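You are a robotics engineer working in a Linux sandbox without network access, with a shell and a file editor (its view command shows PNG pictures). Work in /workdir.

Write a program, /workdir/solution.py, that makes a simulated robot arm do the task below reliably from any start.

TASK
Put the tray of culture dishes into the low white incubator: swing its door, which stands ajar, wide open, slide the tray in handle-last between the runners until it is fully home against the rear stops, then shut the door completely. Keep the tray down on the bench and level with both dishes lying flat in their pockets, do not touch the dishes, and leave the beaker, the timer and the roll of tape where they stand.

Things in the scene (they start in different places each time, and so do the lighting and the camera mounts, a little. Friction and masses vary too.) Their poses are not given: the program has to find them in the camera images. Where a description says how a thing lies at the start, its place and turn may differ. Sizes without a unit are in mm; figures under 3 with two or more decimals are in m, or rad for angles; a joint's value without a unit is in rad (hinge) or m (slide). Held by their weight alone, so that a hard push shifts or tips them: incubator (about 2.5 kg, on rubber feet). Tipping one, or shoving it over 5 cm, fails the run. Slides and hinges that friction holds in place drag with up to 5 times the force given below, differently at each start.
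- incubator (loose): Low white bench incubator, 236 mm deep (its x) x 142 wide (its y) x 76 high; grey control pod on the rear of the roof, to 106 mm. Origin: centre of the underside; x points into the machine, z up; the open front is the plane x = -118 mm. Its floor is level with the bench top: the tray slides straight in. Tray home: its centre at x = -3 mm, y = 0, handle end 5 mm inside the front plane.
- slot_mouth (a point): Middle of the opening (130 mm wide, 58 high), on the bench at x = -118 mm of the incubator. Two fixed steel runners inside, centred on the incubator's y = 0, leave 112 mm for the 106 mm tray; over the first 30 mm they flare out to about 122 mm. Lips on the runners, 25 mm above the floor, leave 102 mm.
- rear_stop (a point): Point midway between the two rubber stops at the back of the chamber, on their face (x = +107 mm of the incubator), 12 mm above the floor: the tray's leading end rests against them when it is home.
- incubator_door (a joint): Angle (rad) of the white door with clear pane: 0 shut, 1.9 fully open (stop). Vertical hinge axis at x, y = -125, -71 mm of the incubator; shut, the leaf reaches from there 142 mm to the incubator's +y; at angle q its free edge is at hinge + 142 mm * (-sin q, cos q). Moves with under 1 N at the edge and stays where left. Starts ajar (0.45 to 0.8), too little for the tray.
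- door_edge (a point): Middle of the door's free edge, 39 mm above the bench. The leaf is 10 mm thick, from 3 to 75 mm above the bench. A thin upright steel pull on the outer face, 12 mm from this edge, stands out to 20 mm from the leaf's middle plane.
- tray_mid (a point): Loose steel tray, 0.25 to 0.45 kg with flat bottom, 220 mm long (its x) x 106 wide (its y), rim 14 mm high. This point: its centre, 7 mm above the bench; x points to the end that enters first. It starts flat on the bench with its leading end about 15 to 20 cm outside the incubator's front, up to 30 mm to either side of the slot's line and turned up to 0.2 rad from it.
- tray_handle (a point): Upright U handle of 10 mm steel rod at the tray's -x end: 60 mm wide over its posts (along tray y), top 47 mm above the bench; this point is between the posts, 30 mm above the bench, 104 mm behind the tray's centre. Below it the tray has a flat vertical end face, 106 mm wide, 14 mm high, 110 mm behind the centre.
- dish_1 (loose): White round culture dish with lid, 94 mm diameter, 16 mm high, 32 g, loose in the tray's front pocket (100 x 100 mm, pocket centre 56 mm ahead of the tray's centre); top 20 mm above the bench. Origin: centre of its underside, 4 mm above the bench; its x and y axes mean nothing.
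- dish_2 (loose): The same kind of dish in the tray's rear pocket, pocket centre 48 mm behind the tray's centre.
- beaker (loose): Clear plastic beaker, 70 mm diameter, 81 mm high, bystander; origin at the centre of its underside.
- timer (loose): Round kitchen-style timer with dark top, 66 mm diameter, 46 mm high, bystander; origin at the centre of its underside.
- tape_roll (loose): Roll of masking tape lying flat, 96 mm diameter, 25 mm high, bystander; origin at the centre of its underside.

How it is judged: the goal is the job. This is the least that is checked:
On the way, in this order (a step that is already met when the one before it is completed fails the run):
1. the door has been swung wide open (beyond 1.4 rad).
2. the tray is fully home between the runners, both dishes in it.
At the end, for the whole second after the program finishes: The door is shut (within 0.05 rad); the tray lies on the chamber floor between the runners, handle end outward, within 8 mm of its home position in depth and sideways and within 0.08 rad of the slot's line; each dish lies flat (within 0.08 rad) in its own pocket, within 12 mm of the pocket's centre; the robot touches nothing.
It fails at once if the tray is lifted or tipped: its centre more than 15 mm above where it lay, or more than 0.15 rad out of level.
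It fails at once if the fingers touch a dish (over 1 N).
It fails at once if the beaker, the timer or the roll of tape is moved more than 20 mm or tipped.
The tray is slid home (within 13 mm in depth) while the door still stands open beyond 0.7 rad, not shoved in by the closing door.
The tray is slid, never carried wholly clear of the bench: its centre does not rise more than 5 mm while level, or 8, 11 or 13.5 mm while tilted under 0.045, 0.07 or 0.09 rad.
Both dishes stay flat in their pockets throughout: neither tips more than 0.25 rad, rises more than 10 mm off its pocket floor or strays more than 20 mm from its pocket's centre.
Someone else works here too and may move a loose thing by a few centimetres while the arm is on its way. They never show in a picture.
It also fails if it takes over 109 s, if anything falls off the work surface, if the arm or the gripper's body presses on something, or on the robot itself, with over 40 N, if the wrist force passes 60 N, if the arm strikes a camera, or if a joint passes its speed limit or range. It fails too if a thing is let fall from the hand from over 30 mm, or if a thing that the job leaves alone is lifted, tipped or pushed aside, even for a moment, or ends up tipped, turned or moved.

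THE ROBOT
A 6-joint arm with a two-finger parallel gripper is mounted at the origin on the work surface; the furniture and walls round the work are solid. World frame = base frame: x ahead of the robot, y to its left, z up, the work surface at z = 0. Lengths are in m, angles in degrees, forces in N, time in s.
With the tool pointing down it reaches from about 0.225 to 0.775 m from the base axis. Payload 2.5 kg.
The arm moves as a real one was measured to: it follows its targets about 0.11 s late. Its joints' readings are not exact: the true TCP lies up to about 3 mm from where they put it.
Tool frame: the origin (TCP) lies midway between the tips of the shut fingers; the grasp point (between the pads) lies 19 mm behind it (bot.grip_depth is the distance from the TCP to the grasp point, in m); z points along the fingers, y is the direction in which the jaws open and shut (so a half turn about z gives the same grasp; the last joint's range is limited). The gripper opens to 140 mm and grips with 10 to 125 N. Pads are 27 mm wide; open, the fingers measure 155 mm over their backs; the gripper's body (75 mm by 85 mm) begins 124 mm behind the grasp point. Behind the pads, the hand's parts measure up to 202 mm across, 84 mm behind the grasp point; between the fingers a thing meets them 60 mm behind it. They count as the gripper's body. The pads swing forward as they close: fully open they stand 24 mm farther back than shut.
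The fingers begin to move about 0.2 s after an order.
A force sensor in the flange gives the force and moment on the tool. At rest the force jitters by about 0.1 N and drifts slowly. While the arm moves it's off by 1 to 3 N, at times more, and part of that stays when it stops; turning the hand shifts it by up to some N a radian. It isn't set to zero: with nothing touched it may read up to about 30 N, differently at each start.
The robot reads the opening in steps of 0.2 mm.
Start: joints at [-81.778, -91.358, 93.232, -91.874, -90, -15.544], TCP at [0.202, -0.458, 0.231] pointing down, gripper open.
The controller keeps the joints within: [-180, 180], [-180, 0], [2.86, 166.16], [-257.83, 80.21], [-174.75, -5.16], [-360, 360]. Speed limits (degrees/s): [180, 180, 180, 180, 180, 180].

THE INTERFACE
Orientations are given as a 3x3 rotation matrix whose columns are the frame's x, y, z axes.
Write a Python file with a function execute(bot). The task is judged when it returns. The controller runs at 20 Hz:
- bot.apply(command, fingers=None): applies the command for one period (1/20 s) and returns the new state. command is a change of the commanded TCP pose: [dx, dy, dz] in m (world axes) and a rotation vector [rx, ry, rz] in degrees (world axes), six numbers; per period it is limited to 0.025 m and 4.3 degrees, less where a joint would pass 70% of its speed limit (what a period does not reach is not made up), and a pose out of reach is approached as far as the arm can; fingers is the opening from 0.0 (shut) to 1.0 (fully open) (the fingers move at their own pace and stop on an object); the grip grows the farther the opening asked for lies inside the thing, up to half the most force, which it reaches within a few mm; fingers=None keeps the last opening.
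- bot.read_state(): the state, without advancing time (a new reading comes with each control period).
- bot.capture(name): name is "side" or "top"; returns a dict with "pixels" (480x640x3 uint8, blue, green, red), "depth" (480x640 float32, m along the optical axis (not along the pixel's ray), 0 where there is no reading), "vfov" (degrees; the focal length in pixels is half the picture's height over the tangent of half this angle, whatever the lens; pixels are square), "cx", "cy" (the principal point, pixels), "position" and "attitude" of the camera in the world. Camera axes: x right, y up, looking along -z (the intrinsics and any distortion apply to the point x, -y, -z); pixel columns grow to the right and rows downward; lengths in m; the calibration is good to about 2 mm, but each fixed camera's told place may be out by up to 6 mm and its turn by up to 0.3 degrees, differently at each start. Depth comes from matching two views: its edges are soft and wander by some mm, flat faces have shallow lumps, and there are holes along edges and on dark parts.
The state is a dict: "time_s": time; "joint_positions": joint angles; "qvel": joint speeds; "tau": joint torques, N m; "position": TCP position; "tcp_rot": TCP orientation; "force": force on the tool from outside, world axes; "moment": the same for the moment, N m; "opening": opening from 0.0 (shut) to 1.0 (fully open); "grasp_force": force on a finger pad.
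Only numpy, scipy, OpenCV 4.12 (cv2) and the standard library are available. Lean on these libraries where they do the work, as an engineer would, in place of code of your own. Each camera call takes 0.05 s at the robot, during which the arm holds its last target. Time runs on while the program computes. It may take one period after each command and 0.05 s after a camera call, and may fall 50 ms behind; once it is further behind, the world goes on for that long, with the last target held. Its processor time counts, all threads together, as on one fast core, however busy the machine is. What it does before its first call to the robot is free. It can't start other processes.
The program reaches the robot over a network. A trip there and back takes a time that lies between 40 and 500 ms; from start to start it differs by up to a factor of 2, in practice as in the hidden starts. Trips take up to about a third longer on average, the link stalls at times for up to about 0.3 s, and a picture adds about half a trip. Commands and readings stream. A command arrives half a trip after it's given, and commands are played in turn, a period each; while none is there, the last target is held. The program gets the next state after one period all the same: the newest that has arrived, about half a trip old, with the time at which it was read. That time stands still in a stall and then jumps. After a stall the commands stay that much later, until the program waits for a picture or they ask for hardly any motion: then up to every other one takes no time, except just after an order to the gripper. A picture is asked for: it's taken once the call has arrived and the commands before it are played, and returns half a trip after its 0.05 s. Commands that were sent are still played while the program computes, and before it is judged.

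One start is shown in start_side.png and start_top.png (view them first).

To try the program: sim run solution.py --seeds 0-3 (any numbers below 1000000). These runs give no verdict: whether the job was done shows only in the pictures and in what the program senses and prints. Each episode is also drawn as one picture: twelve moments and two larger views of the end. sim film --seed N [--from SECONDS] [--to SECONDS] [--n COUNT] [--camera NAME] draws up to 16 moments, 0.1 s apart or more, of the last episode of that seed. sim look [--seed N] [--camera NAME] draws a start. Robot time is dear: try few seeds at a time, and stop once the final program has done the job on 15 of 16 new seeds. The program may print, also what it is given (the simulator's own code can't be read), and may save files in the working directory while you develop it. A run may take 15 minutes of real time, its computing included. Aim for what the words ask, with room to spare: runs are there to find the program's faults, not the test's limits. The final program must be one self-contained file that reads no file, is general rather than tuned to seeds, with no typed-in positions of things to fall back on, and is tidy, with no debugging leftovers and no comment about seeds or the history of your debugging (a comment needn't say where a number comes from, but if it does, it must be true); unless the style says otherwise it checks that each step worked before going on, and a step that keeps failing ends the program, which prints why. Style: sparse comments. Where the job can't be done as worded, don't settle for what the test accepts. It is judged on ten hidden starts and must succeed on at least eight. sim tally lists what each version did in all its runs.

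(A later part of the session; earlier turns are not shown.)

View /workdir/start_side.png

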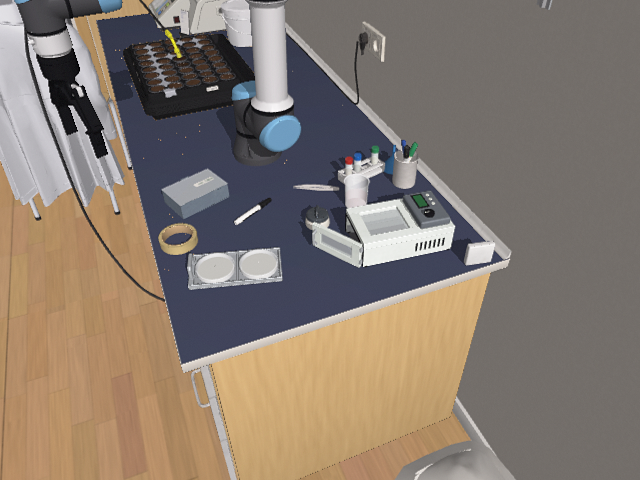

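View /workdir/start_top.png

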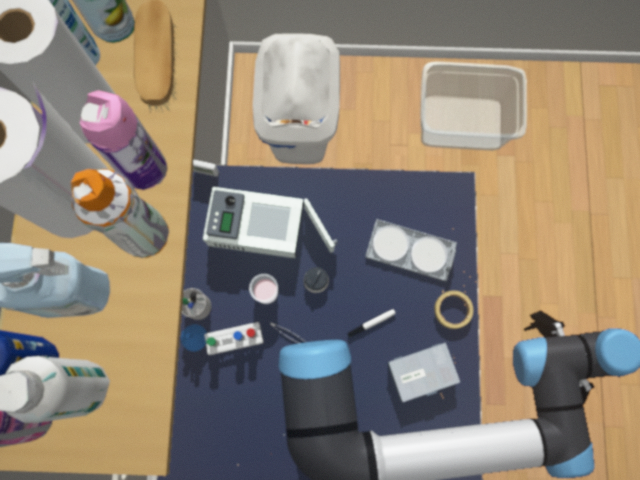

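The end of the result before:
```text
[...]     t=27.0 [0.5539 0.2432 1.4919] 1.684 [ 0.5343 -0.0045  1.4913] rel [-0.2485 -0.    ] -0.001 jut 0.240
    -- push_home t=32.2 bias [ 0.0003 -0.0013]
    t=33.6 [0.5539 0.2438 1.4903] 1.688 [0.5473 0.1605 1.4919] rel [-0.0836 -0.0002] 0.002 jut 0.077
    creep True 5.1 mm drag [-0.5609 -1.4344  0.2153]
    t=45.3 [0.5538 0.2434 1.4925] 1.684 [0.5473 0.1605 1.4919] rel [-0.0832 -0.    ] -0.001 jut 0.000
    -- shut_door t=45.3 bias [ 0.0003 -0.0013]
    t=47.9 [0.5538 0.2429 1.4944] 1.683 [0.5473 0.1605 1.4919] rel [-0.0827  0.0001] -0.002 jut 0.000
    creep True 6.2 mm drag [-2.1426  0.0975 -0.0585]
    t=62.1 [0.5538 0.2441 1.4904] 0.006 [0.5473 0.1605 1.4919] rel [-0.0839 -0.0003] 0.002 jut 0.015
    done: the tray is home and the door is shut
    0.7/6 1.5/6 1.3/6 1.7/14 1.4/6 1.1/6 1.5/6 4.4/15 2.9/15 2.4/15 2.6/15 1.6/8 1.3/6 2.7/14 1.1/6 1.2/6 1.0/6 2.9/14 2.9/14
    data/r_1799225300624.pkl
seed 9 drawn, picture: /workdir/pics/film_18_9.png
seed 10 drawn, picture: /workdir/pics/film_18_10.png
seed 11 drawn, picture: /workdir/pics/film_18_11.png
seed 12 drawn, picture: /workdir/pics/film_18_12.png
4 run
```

```bash
cd /workdir; cat > cmp.py <<'E'
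import pickle,glob,numpy as np,cv2,sys
t=[]
for fn in sorted(glob.glob('data/r_*'))[-int(sys.argv[1]):]:
    d=pickle.load(open(fn,'rb')); sh=[s for s in d['shots'] if s]
    a,b=[cv2.cvtColor(s['pixels'][170:330,140:500],cv2.COLOR_BGR2GRAY) for s in(sh[1],sh[-1])]
    t.append(cv2.resize(np.dstack([a,a,b]),None,fx=1.8,fy=1.8,interpolation=cv2.INTER_CUBIC))
while len(t)%3: t.append(t[0]*0)
cv2.imwrite('pics/m.png',np.vstack([np.hstack(t[i:i+3]) for i in range(0,len(t),3)]))
E
python3 cmp.py 11
```

View /workdir/pics/m.png

```bash
cd /workdir; sim film --seed 11 --from 19 --to 45 --n 16 --camera side
```

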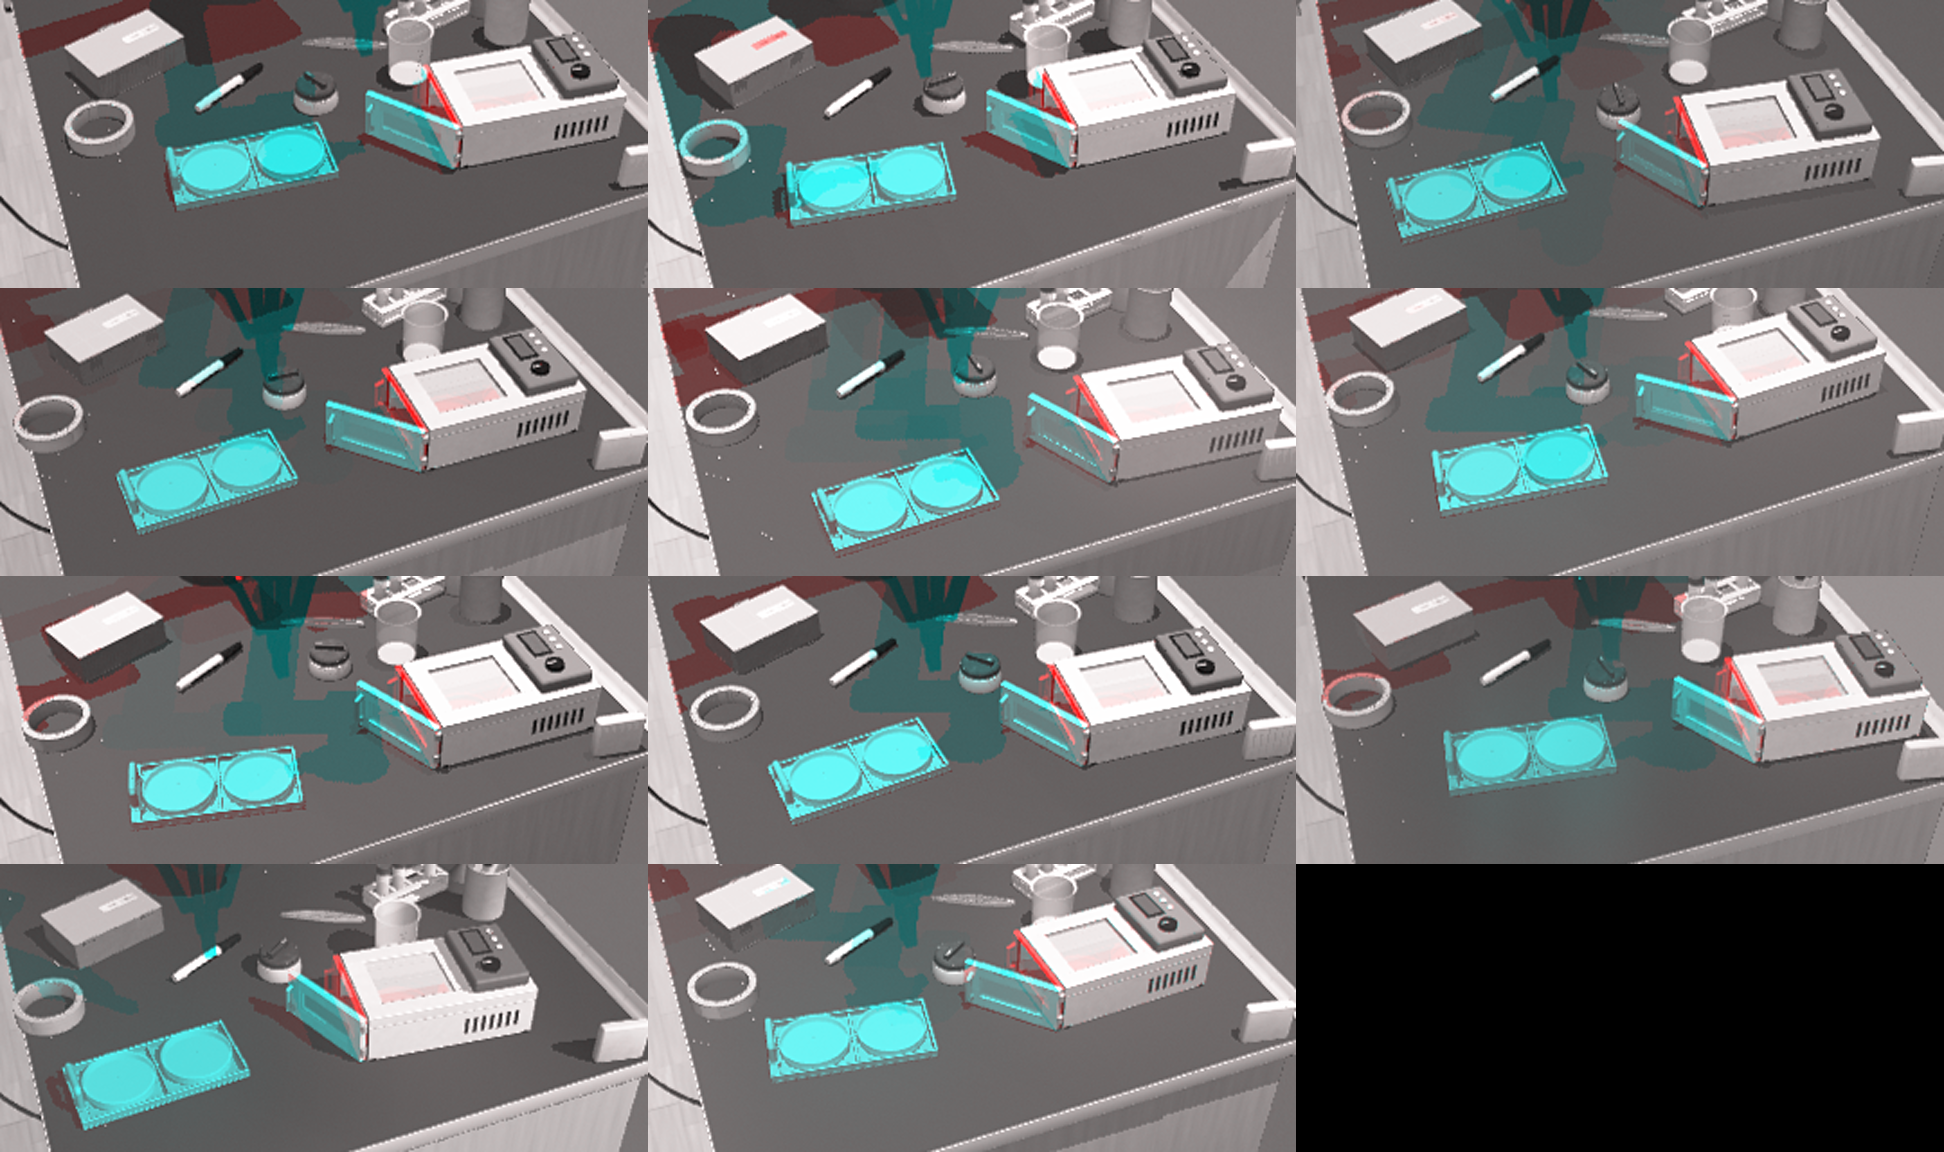

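```text
picture: /workdir/pics/part_0_11.png
```

View /workdir/pics/part_0_11.png

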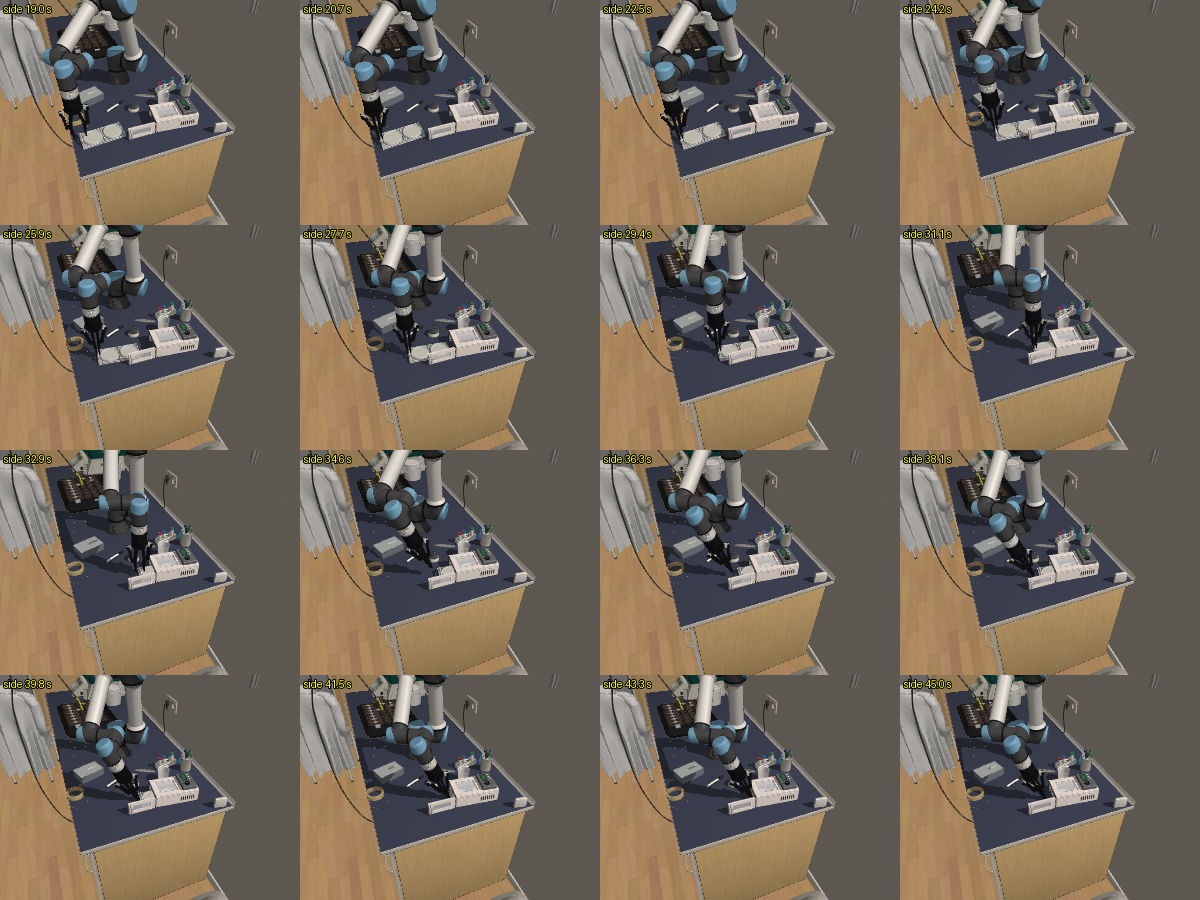

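```bash
cd /workdir; cat > stress.py <<'E'
import pickle,glob,numpy as np,cv2,solution as S
np.set_printoptions(precision=1,suppress=True,linewidth=200)
rng=np.random.default_rng(0)
f32=lambda c:dict(c,depth=c['depth'].astype(np.float32))
def rel(sc): return np.r_[S.to_local(sc.box,sc.tray[:2])*1000,(sc.tray[2]-sc.box[2])*1000,sc.door*1000]
for fn in sorted(glob.glob('data/r_*'))[1:]:
    d=pickle.load(open(fn,'rb')); sh=[f32(c) for c in d['shots'][:2]]
    vis=S.Vision(None); ref=vis.measure(sh,True); e=[]; bad=0
    for k in range(6):
        p=[]
        for c in sh:
            u=rng.normal(size=(2,3)); u/=np.linalg.norm(u,axis=1,keepdims=True)
            g=rng.uniform(.6,1.1)*rng.uniform(.93,1.07,3)
            p.append(dict(c,pixels=np.clip(c['pixels']*g,0,255).astype(np.uint8),position=c['position']+u[0]*.006,attitude=cv2.Rodrigues(u[1]*.0052)[0]@c['attitude']))
        try: sc=S.Vision(None).measure(p,True); e.append(np.r_[rel(sc)-rel(ref),(sc.box-ref.box)*1000])
        except S.Failure as x: bad+=1; print(x)
    e2=[]
    for n,before,after,tray,fix in d['ev'][1:]:
        if d['shots'][n-1] is None or after is None: continue
        sh2=[f32(c) for c in d['shots'][n-2:n]]; a=S.Scene(*(after+(0,))[:4])
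        vis.scene=a; a=vis.measure(sh2,tray)
        j=lambda: rng.uniform(-1,1,3)*[.05,.05,.25]
        vis.scene=a._replace(box=a.box+j(),tray=a.tray+j())
        try: sc=vis.measure(sh2,tray); e2.append(np.r_[sc.box-a.box,sc.door-a.door,(sc.tray-a.tray)*tray]*1000)
        except S.Failure as x: bad+=1; print(x)
    v=S.View(sh[0],vis.fixes[0]); P=v.points[v.valid]; L=S.to_local(ref.box,P[:,:2])
    m=(P[:,2]>.033)&(P[:,2]<.06)&(L[:,1]>.08)&(L[:,1]<.22)&(L[:,0]<-.15)&(L[:,0]>-.33)
    print(fn[-9:],bad,'calib',np.abs(e).max(0),'track',np.abs(e2).max(0),'timer',np.median(L[m],0)*1000)
E
OMP_NUM_THREADS=1 python3 stress.py
```

```text
59202.pkl 0 calib [0.3 0.9 3.4 2.4 7.3 3.3 6.3] track [0.  0.  0.9 2.8 0.  0.  0.1] timer [-271.4  120.9]
11616.pkl 0 calib [0.6 0.3 0.8 2.8 4.4 6.1 3.5] track [0.  0.  1.1 3.9 0.  0.2 0.6] timer [-254.2  129.8]
12846.pkl 0 calib [0.5 0.6 2.1 2.1 9.9 3.3 4.2] track [0.  0.  0.9 2.3 0.  0.  0.1] timer [-198.1  131.9]
79047.pkl 0 calib [0.2 0.1 0.3 1.2 4.5 5.3 3.8] track [0.  0.  0.6 1.9 0.  0.  0.2] timer [-251.9  146.4]
82878.pkl 0 calib [0.4 0.8 4.2 4.5 8.3 5.4 3.9] track [0.  0.  0.7 2.1 0.1 0.  1.2] timer [-239.5  182.3]
89206.pkl 0 calib [1.  1.  3.1 6.  7.8 6.2 3.2] track [0.  0.1 0.9 2.8 0.  0.  0.2] timer [-265.   113.6]
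96874.pkl 0 calib [0.3 0.3 1.4 1.  5.8 4.7 3.8] track [0.  0.1 0.8 2.7 0.  0.  0.9] timer [-186.4  191.2]
00624.pkl 0 calib [0.3 0.9 1.8 5.7 5.9 8.6 4.1] track [0.  0.  1.6 5.2 0.  0.  0.4] timer [-207.3  149.7]
01323.pkl 0 calib [0.5 1.7 6.  4.8 9.2 6.2 5.4] track [0.1 0.1 1.  2.9 0.  0.1 0.2] timer [-287.   134.5]
05292.pkl 0 calib [0.1 0.3 0.6 1.2 4.3 9.6 2. ] track [0.  0.  0.9 3.1 0.  0.  0.1] timer [-186.7  146.9]
09374.pkl 0 calib [0.3 0.5 1.5 5.6 3.4 7.6 3.1] track [0.  0.1 0.9 2.4 0.  0.  0.1] timer [-210.1  107.1]
```

```bash
cd /workdir; cat > inj_a.py <<'E'

_hover=Job.hover; _n=[0]
def _h(self,target,tray=False):
    _hover(self,target,tray); _n[0]+=1; sc=self.scene
    if _n[0]==1:
        print('INJECT over door'); self.vision.scene=sc._replace(box=sc.box-np.r_[turn(sc.box[2]+sc.door)@(0.03,0),0]); self.arm.move(target())
    if _n[0]==3:
        print('INJECT over handle'); self.vision.scene=sc._replace(tray=sc.tray+np.r_[turn(sc.tray[2])@(0.028,0),0]); self.arm.move(target())
Job.hover=_h
E
cat > inj_b.py <<'E'

_hover=Job.hover; _n=[0]; _so=Job.sweep_overlap; _k=[0]
def _h(self,target,tray=False):
    _hover(self,target,tray); _n[0]+=1; sc=self.scene
    if _n[0]==4:
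        print('INJECT off-centre'); self.vision.scene=sc._replace(tray=sc.tray+np.r_[turn(sc.tray[2])@(-0.012,0.017),0.08]); self.arm.move(target())
Job.hover=_h
def _s(self):
    _k[0]+=1; return 0.015 if _k[0]<=2 else _so(self)
Job.sweep_overlap=_s
E
cat solution.py rec_tail.py inj_a.py > deva.py; cat solution.py rec_tail.py inj_b.py > devb.py; sim run deva.py --seeds 13; sim run devb.py --seeds 14
```

```text
seed 13: ran (93.67 s, 1.88 s of it while the program computed)
  peaks (forces smoothed over 0.04 s; joint_speed as a share of its limit): {'wrist_N': 8.17, 'joint_speed': 0.34}
  printed:
    t=0.9 [0.5417 0.2352 1.5047] 0.477 [ 0.5092 -0.1552  1.6695] rel [-0.3917  0.0066] 0.165 jut 0.000
    -- open_door t=0.9 bias [0. 0.]
    t=4.4 [0.5416 0.236  1.505 ] 0.487 [ 0.5095 -0.1552  1.6658] rel [-0.3924  0.0064] 0.161 jut 0.000
    INJECT over door
    t=8.9 [0.5416 0.2352 1.5051] 0.476 [ 0.5094 -0.1552  1.6702] rel [-0.3917  0.0065] 0.165 jut 0.000
    t=14.5 [0.5416 0.2352 1.5049] 0.476 [ 0.51   -0.1547  1.6684] rel [-0.3911  0.0059] 0.163 jut 0.000
    t=19.2 [0.5417 0.236  1.505 ] 0.486 [ 0.5092 -0.1694  1.6589] rel [-0.4066  0.0057] 0.154 jut 0.000
    INJECT over handle
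    t=23.6 [0.5416 0.2352 1.5049] 0.476 [ 0.5096 -0.1693  1.663 ] rel [-0.4058  0.0054] 0.158 jut 0.000
    t=24.8 [0.5416 0.2352 1.505 ] 0.476 [ 0.5092 -0.1693  1.6621] rel [-0.4058  0.0057] 0.157 jut 0.000
    t=30.3 [0.5416 0.2353 1.5048] 0.477 [ 0.51   -0.1691  1.6612] rel [-0.4056  0.0049] 0.156 jut 0.000
    t=35.1 [0.5417 0.236  1.5058] 0.485 [ 0.5091 -0.184   1.6505] rel [-0.4212  0.0053] 0.145 jut 0.000
    t=43.0 [0.5417 0.2354 1.5077] 1.696 [ 0.5091 -0.184   1.6505] rel [-0.4206  0.0062] 0.143 jut 0.000
    -- feed_tray t=43.8 bias [ 0.0001 -0.0005]
    t=46.3 [0.5417 0.2355 1.508 ] 1.692 [ 0.5091 -0.1839  1.6551] rel [-0.4206  0.0062] 0.147 jut 0.000
    t=51.6 [0.5417 0.2355 1.5081] 1.692 [ 0.5098 -0.1839  1.6538] rel [-0.4206  0.0055] 0.146 jut 0.000
    t=55.4 [0.5417 0.2353 1.5078] 1.690 [ 0.5227 -0.0726  1.5091] rel [-0.3085 -0.0004] 0.001 jut 0.247
    t=57.6 [0.5417 0.2353 1.5077] 1.690 [ 0.5261 -0.0125  1.5071] rel [-0.2483  0.    ] -0.001 jut 0.240
    -- push_home t=62.6 bias [0.0001 0.0005]
    t=63.9 [0.5417 0.2358 1.506 ] 1.694 [0.5365 0.1525 1.5077] rel [-0.0835 -0.0002] 0.002 jut 0.077
    creep True 5.0 mm drag [ 0.036  -1.8064  0.2695]
    t=75.6 [0.5417 0.2356 1.5074] 1.693 [0.5365 0.1525 1.5077] rel [-0.0833 -0.0001] 0.000 jut 0.000
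    -- shut_door t=75.6 bias [0.0001 0.0005]
    t=78.1 [0.5416 0.2352 1.5103] 1.689 [0.5365 0.1525 1.5077] rel [-0.0828  0.0001] -0.003 jut 0.000
    creep True 5.8 mm drag [-2.8425 -0.164   0.0473]
    t=92.2 [0.5416 0.2359 1.5075] 0.001 [0.5365 0.1525 1.5077] rel [-0.0836 -0.0002] 0.000 jut 0.013
    done: the tray is home and the door is shut
    1.2/6 1.4/6 1.1/6 4.8/15 0.9/6 1.1/6 1.3/6 4.0/15 0.6/6 1.5/6 1.2/6 2.0/14 1.4/6 1.7/6 1.5/6 3.8/15 2.6/15 2.1/15 2.3/15 2.5/8 1.8/6 2.5/14 1.4/6 1.6/6 0.9/6 2.7/14 3.4/14
    data/r_1799225498588.pkl
seed 13 drawn, picture: /workdir/pics/film_19_13.png
1 run
seed 14: ran (78.56 s, 1.47 s of it while the program computed)
  peaks (forces smoothed over 0.04 s; joint_speed as a share of its limit): {'wrist_N': 10.55, 'joint_speed': 0.34}
  printed:
    t=0.9 [0.4845 0.1725 1.6387] 0.681 [ 0.4945 -0.2338  1.6208] rel [-0.4061  0.0175] -0.018 jut 0.000
    -- open_door t=0.9 bias [0. 0.]
    t=4.1 [0.4847 0.1732 1.6392] 0.687 [ 0.4945 -0.2338  1.619 ] rel [-0.4067  0.018 ] -0.020 jut 0.000
    t=7.8 [0.4844 0.1725 1.639 ] 0.679 [ 0.4948 -0.2338  1.6226] rel [-0.406   0.0174] -0.016 jut 0.003
    t=13.2 [0.4844 0.1725 1.6389] 0.680 [ 0.4949 -0.2328  1.6211] rel [-0.405   0.0172] -0.018 jut 0.003
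    t=18.4 [0.4847 0.173  1.6397] 0.684 [ 0.4972 -0.2625  1.616 ] rel [-0.4353  0.0175] -0.024 jut 0.000
    t=25.9 [0.4844 0.1728 1.6392] 1.708 [ 0.4972 -0.2625  1.616 ] rel [-0.4351  0.017 ] -0.023 jut 0.000
    -- feed_tray t=26.7 bias [ 0.0001 -0.001 ]
    t=29.4 [0.4844 0.1727 1.6374] 1.712 [ 0.4975 -0.2624  1.619 ] rel [-0.435   0.0158] -0.018 jut 0.000
    INJECT off-centre
    t=35.7 [0.4844 0.1726 1.6385] 1.709 [ 0.4914 -0.2739  1.6955] rel [-0.446   0.0231] 0.057 jut 0.000
    t=40.1 [0.4843 0.1726 1.6386] 1.709 [ 0.5049 -0.135   1.6333] rel [-0.3083  0.0003] -0.005 jut 0.247
    t=42.5 [0.4843 0.1727 1.6381] 1.710 [ 0.5009 -0.0748  1.6417] rel [-0.2481  0.0001] 0.004 jut 0.238
    -- push_home t=47.5 bias [ 0.     -0.0007]
    t=49.0 [0.4843 0.1733 1.6365] 1.711 [0.4899 0.0899 1.6381] rel [-0.0836 -0.0001] 0.002 jut 0.077
    creep True 4.3 mm drag [-0.0253 -1.048  -0.1466]
    t=60.4 [0.4844 0.1726 1.6368] 1.718 [0.4899 0.0899 1.6381] rel [-0.0828 -0.0001] 0.001 jut 0.000
    -- shut_door t=60.4 bias [ 0.     -0.0007]
    t=63.0 [0.4841 0.1724 1.6367] 1.719 [0.4899 0.0899 1.6381] rel [-0.0827 -0.0004] 0.001 jut 0.000
    creep True 5.4 mm drag [-4.8964 -2.1686  0.6482]
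    t=77.1 [0.4842 0.1732 1.6359] 0.009 [0.4899 0.0899 1.6381] rel [-0.0834 -0.0003] 0.002 jut 0.015
    done: the tray is home and the door is shut
    1.1/6 1.5/6 1.3/6 4.9/15 1.3/6 1.4/6 1.7/6 3.5/14 1.1/6 1.1/6 1.2/6 3.1/15 2.5/15 2.0/15 2.0/15 1.3/8 1.1/6 2.0/14 1.1/6 1.4/6 1.4/6 4.0/14 5.7/14
    data/r_1799225562260.pkl
seed 14 drawn, picture: /workdir/pics/film_20_14.png
1 run
```

```bash
cd /workdir; cat > inj_a.py <<'E'

_low=Arm.lower; _n=[0]
def _l(self,height,past):
    _n[0]+=1; d={1:-0.03,3:0.028}.get(_n[0])
    if d:
        print('INJECT landing',_n[0]); self.move(self.pose+np.r_[turn(self.pose[3])@(d,0),0,0,0])
    _low(self,height,past)
Arm.lower=_l
E
cat solution.py rec_tail.py inj_a.py > deva.py; sim run deva.py --seeds 15
```

```text
seed 15: ran (77.88 s, 1.41 s of it while the program computed)
  peaks (forces smoothed over 0.04 s; joint_speed as a share of its limit): {'wrist_N': 39.37, 'joint_speed': 0.34}
  printed:
    t=0.9 [0.516  0.2535 1.4638] 0.645 [ 0.4569 -0.1618  1.4429] rel [-0.4192  0.0145] -0.021 jut 0.000
    -- open_door t=0.9 bias [0. 0.]
    t=4.5 [0.5162 0.2545 1.4636] 0.654 [ 0.4572 -0.1619  1.439 ] rel [-0.4203  0.0141] -0.025 jut 0.000
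    INJECT landing 1
    trying to open the door: the hand met something at [0.473 0.061 0.077]
    -- open_door t=9.5 bias [0. 0.]
    t=10.8 [0.5161 0.2546 1.4652] 0.661 [ 0.4571 -0.1619  1.4393] rel [-0.4203  0.0147] -0.026 jut 0.000
    t=18.5 [0.516  0.2532 1.4671] 1.704 [ 0.4571 -0.1619  1.4393] rel [-0.4189  0.0156] -0.028 jut 0.000
    -- feed_tray t=19.3 bias [0. 0.]
    t=22.0 [0.5159 0.2538 1.4653] 1.705 [ 0.4571 -0.1618  1.443 ] rel [-0.4195  0.0148] -0.022 jut 0.000
    INJECT landing 3
    trying to feed the tray in: the hand met something at [ 0.447 -0.237  0.046]
    -- feed_tray t=27.5 bias [0. 0.]
    t=28.9 [0.516  0.2537 1.465 ] 1.706 [ 0.4569 -0.1622  1.4465] rel [-0.4198  0.0148] -0.018 jut 0.000
    t=34.4 [0.5159 0.2538 1.4652] 1.706 [ 0.4581 -0.1593  1.4449] rel [-0.4169  0.0139] -0.020 jut 0.000
    t=38.3 [0.516  0.2539 1.4655] 1.702 [ 0.4838 -0.0528  1.4606] rel [-0.3084 -0.0002] -0.005 jut 0.247
    t=40.6 [0.516  0.2539 1.4661] 1.698 [0.49   0.007  1.4652] rel [-0.2482  0.0001] -0.001 jut 0.238
    -- push_home t=45.7 bias [-0.0003 -0.0025]
    t=47.2 [0.5159 0.2542 1.463 ] 1.708 [0.5073 0.1714 1.4661] rel [-0.0833 -0.0003] 0.003 jut 0.077
    creep True 5.4 mm drag [-0.2394 -1.4123  0.1058]
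    t=59.0 [0.5159 0.254  1.4657] 1.704 [0.5073 0.1714 1.4661] rel [-0.083  -0.0001] 0.000 jut 0.000
    -- shut_door t=59.0 bias [-0.0003 -0.0025]
    t=61.6 [0.516  0.2535 1.4659] 1.705 [0.5073 0.1714 1.4661] rel [-0.0826 -0.    ] 0.000 jut 0.000
    creep True 6.5 mm drag [-4.3722 -0.6187  0.9099]
    t=76.4 [0.516  0.2545 1.4619] -0.006 [0.5073 0.1714 1.4661] rel [-0.0836 -0.0004] 0.004 jut 0.013
    done: the tray is home and the door is shut
    0.8/6 40.8/6 1.7/6 1.3/6 1.3/6 3.2/14 1.4/6 25.6/6 1.0/6 1.5/6 1.8/6 4.0/15 3.4/15 2.7/15 3.0/15 1.3/8 1.6/6 2.3/14 1.2/6 1.7/6 1.9/6 4.7/14 5.2/14
    data/r_1799225633993.pkl
seed 15 drawn, picture: /workdir/pics/film_21_15.png
1 run
```

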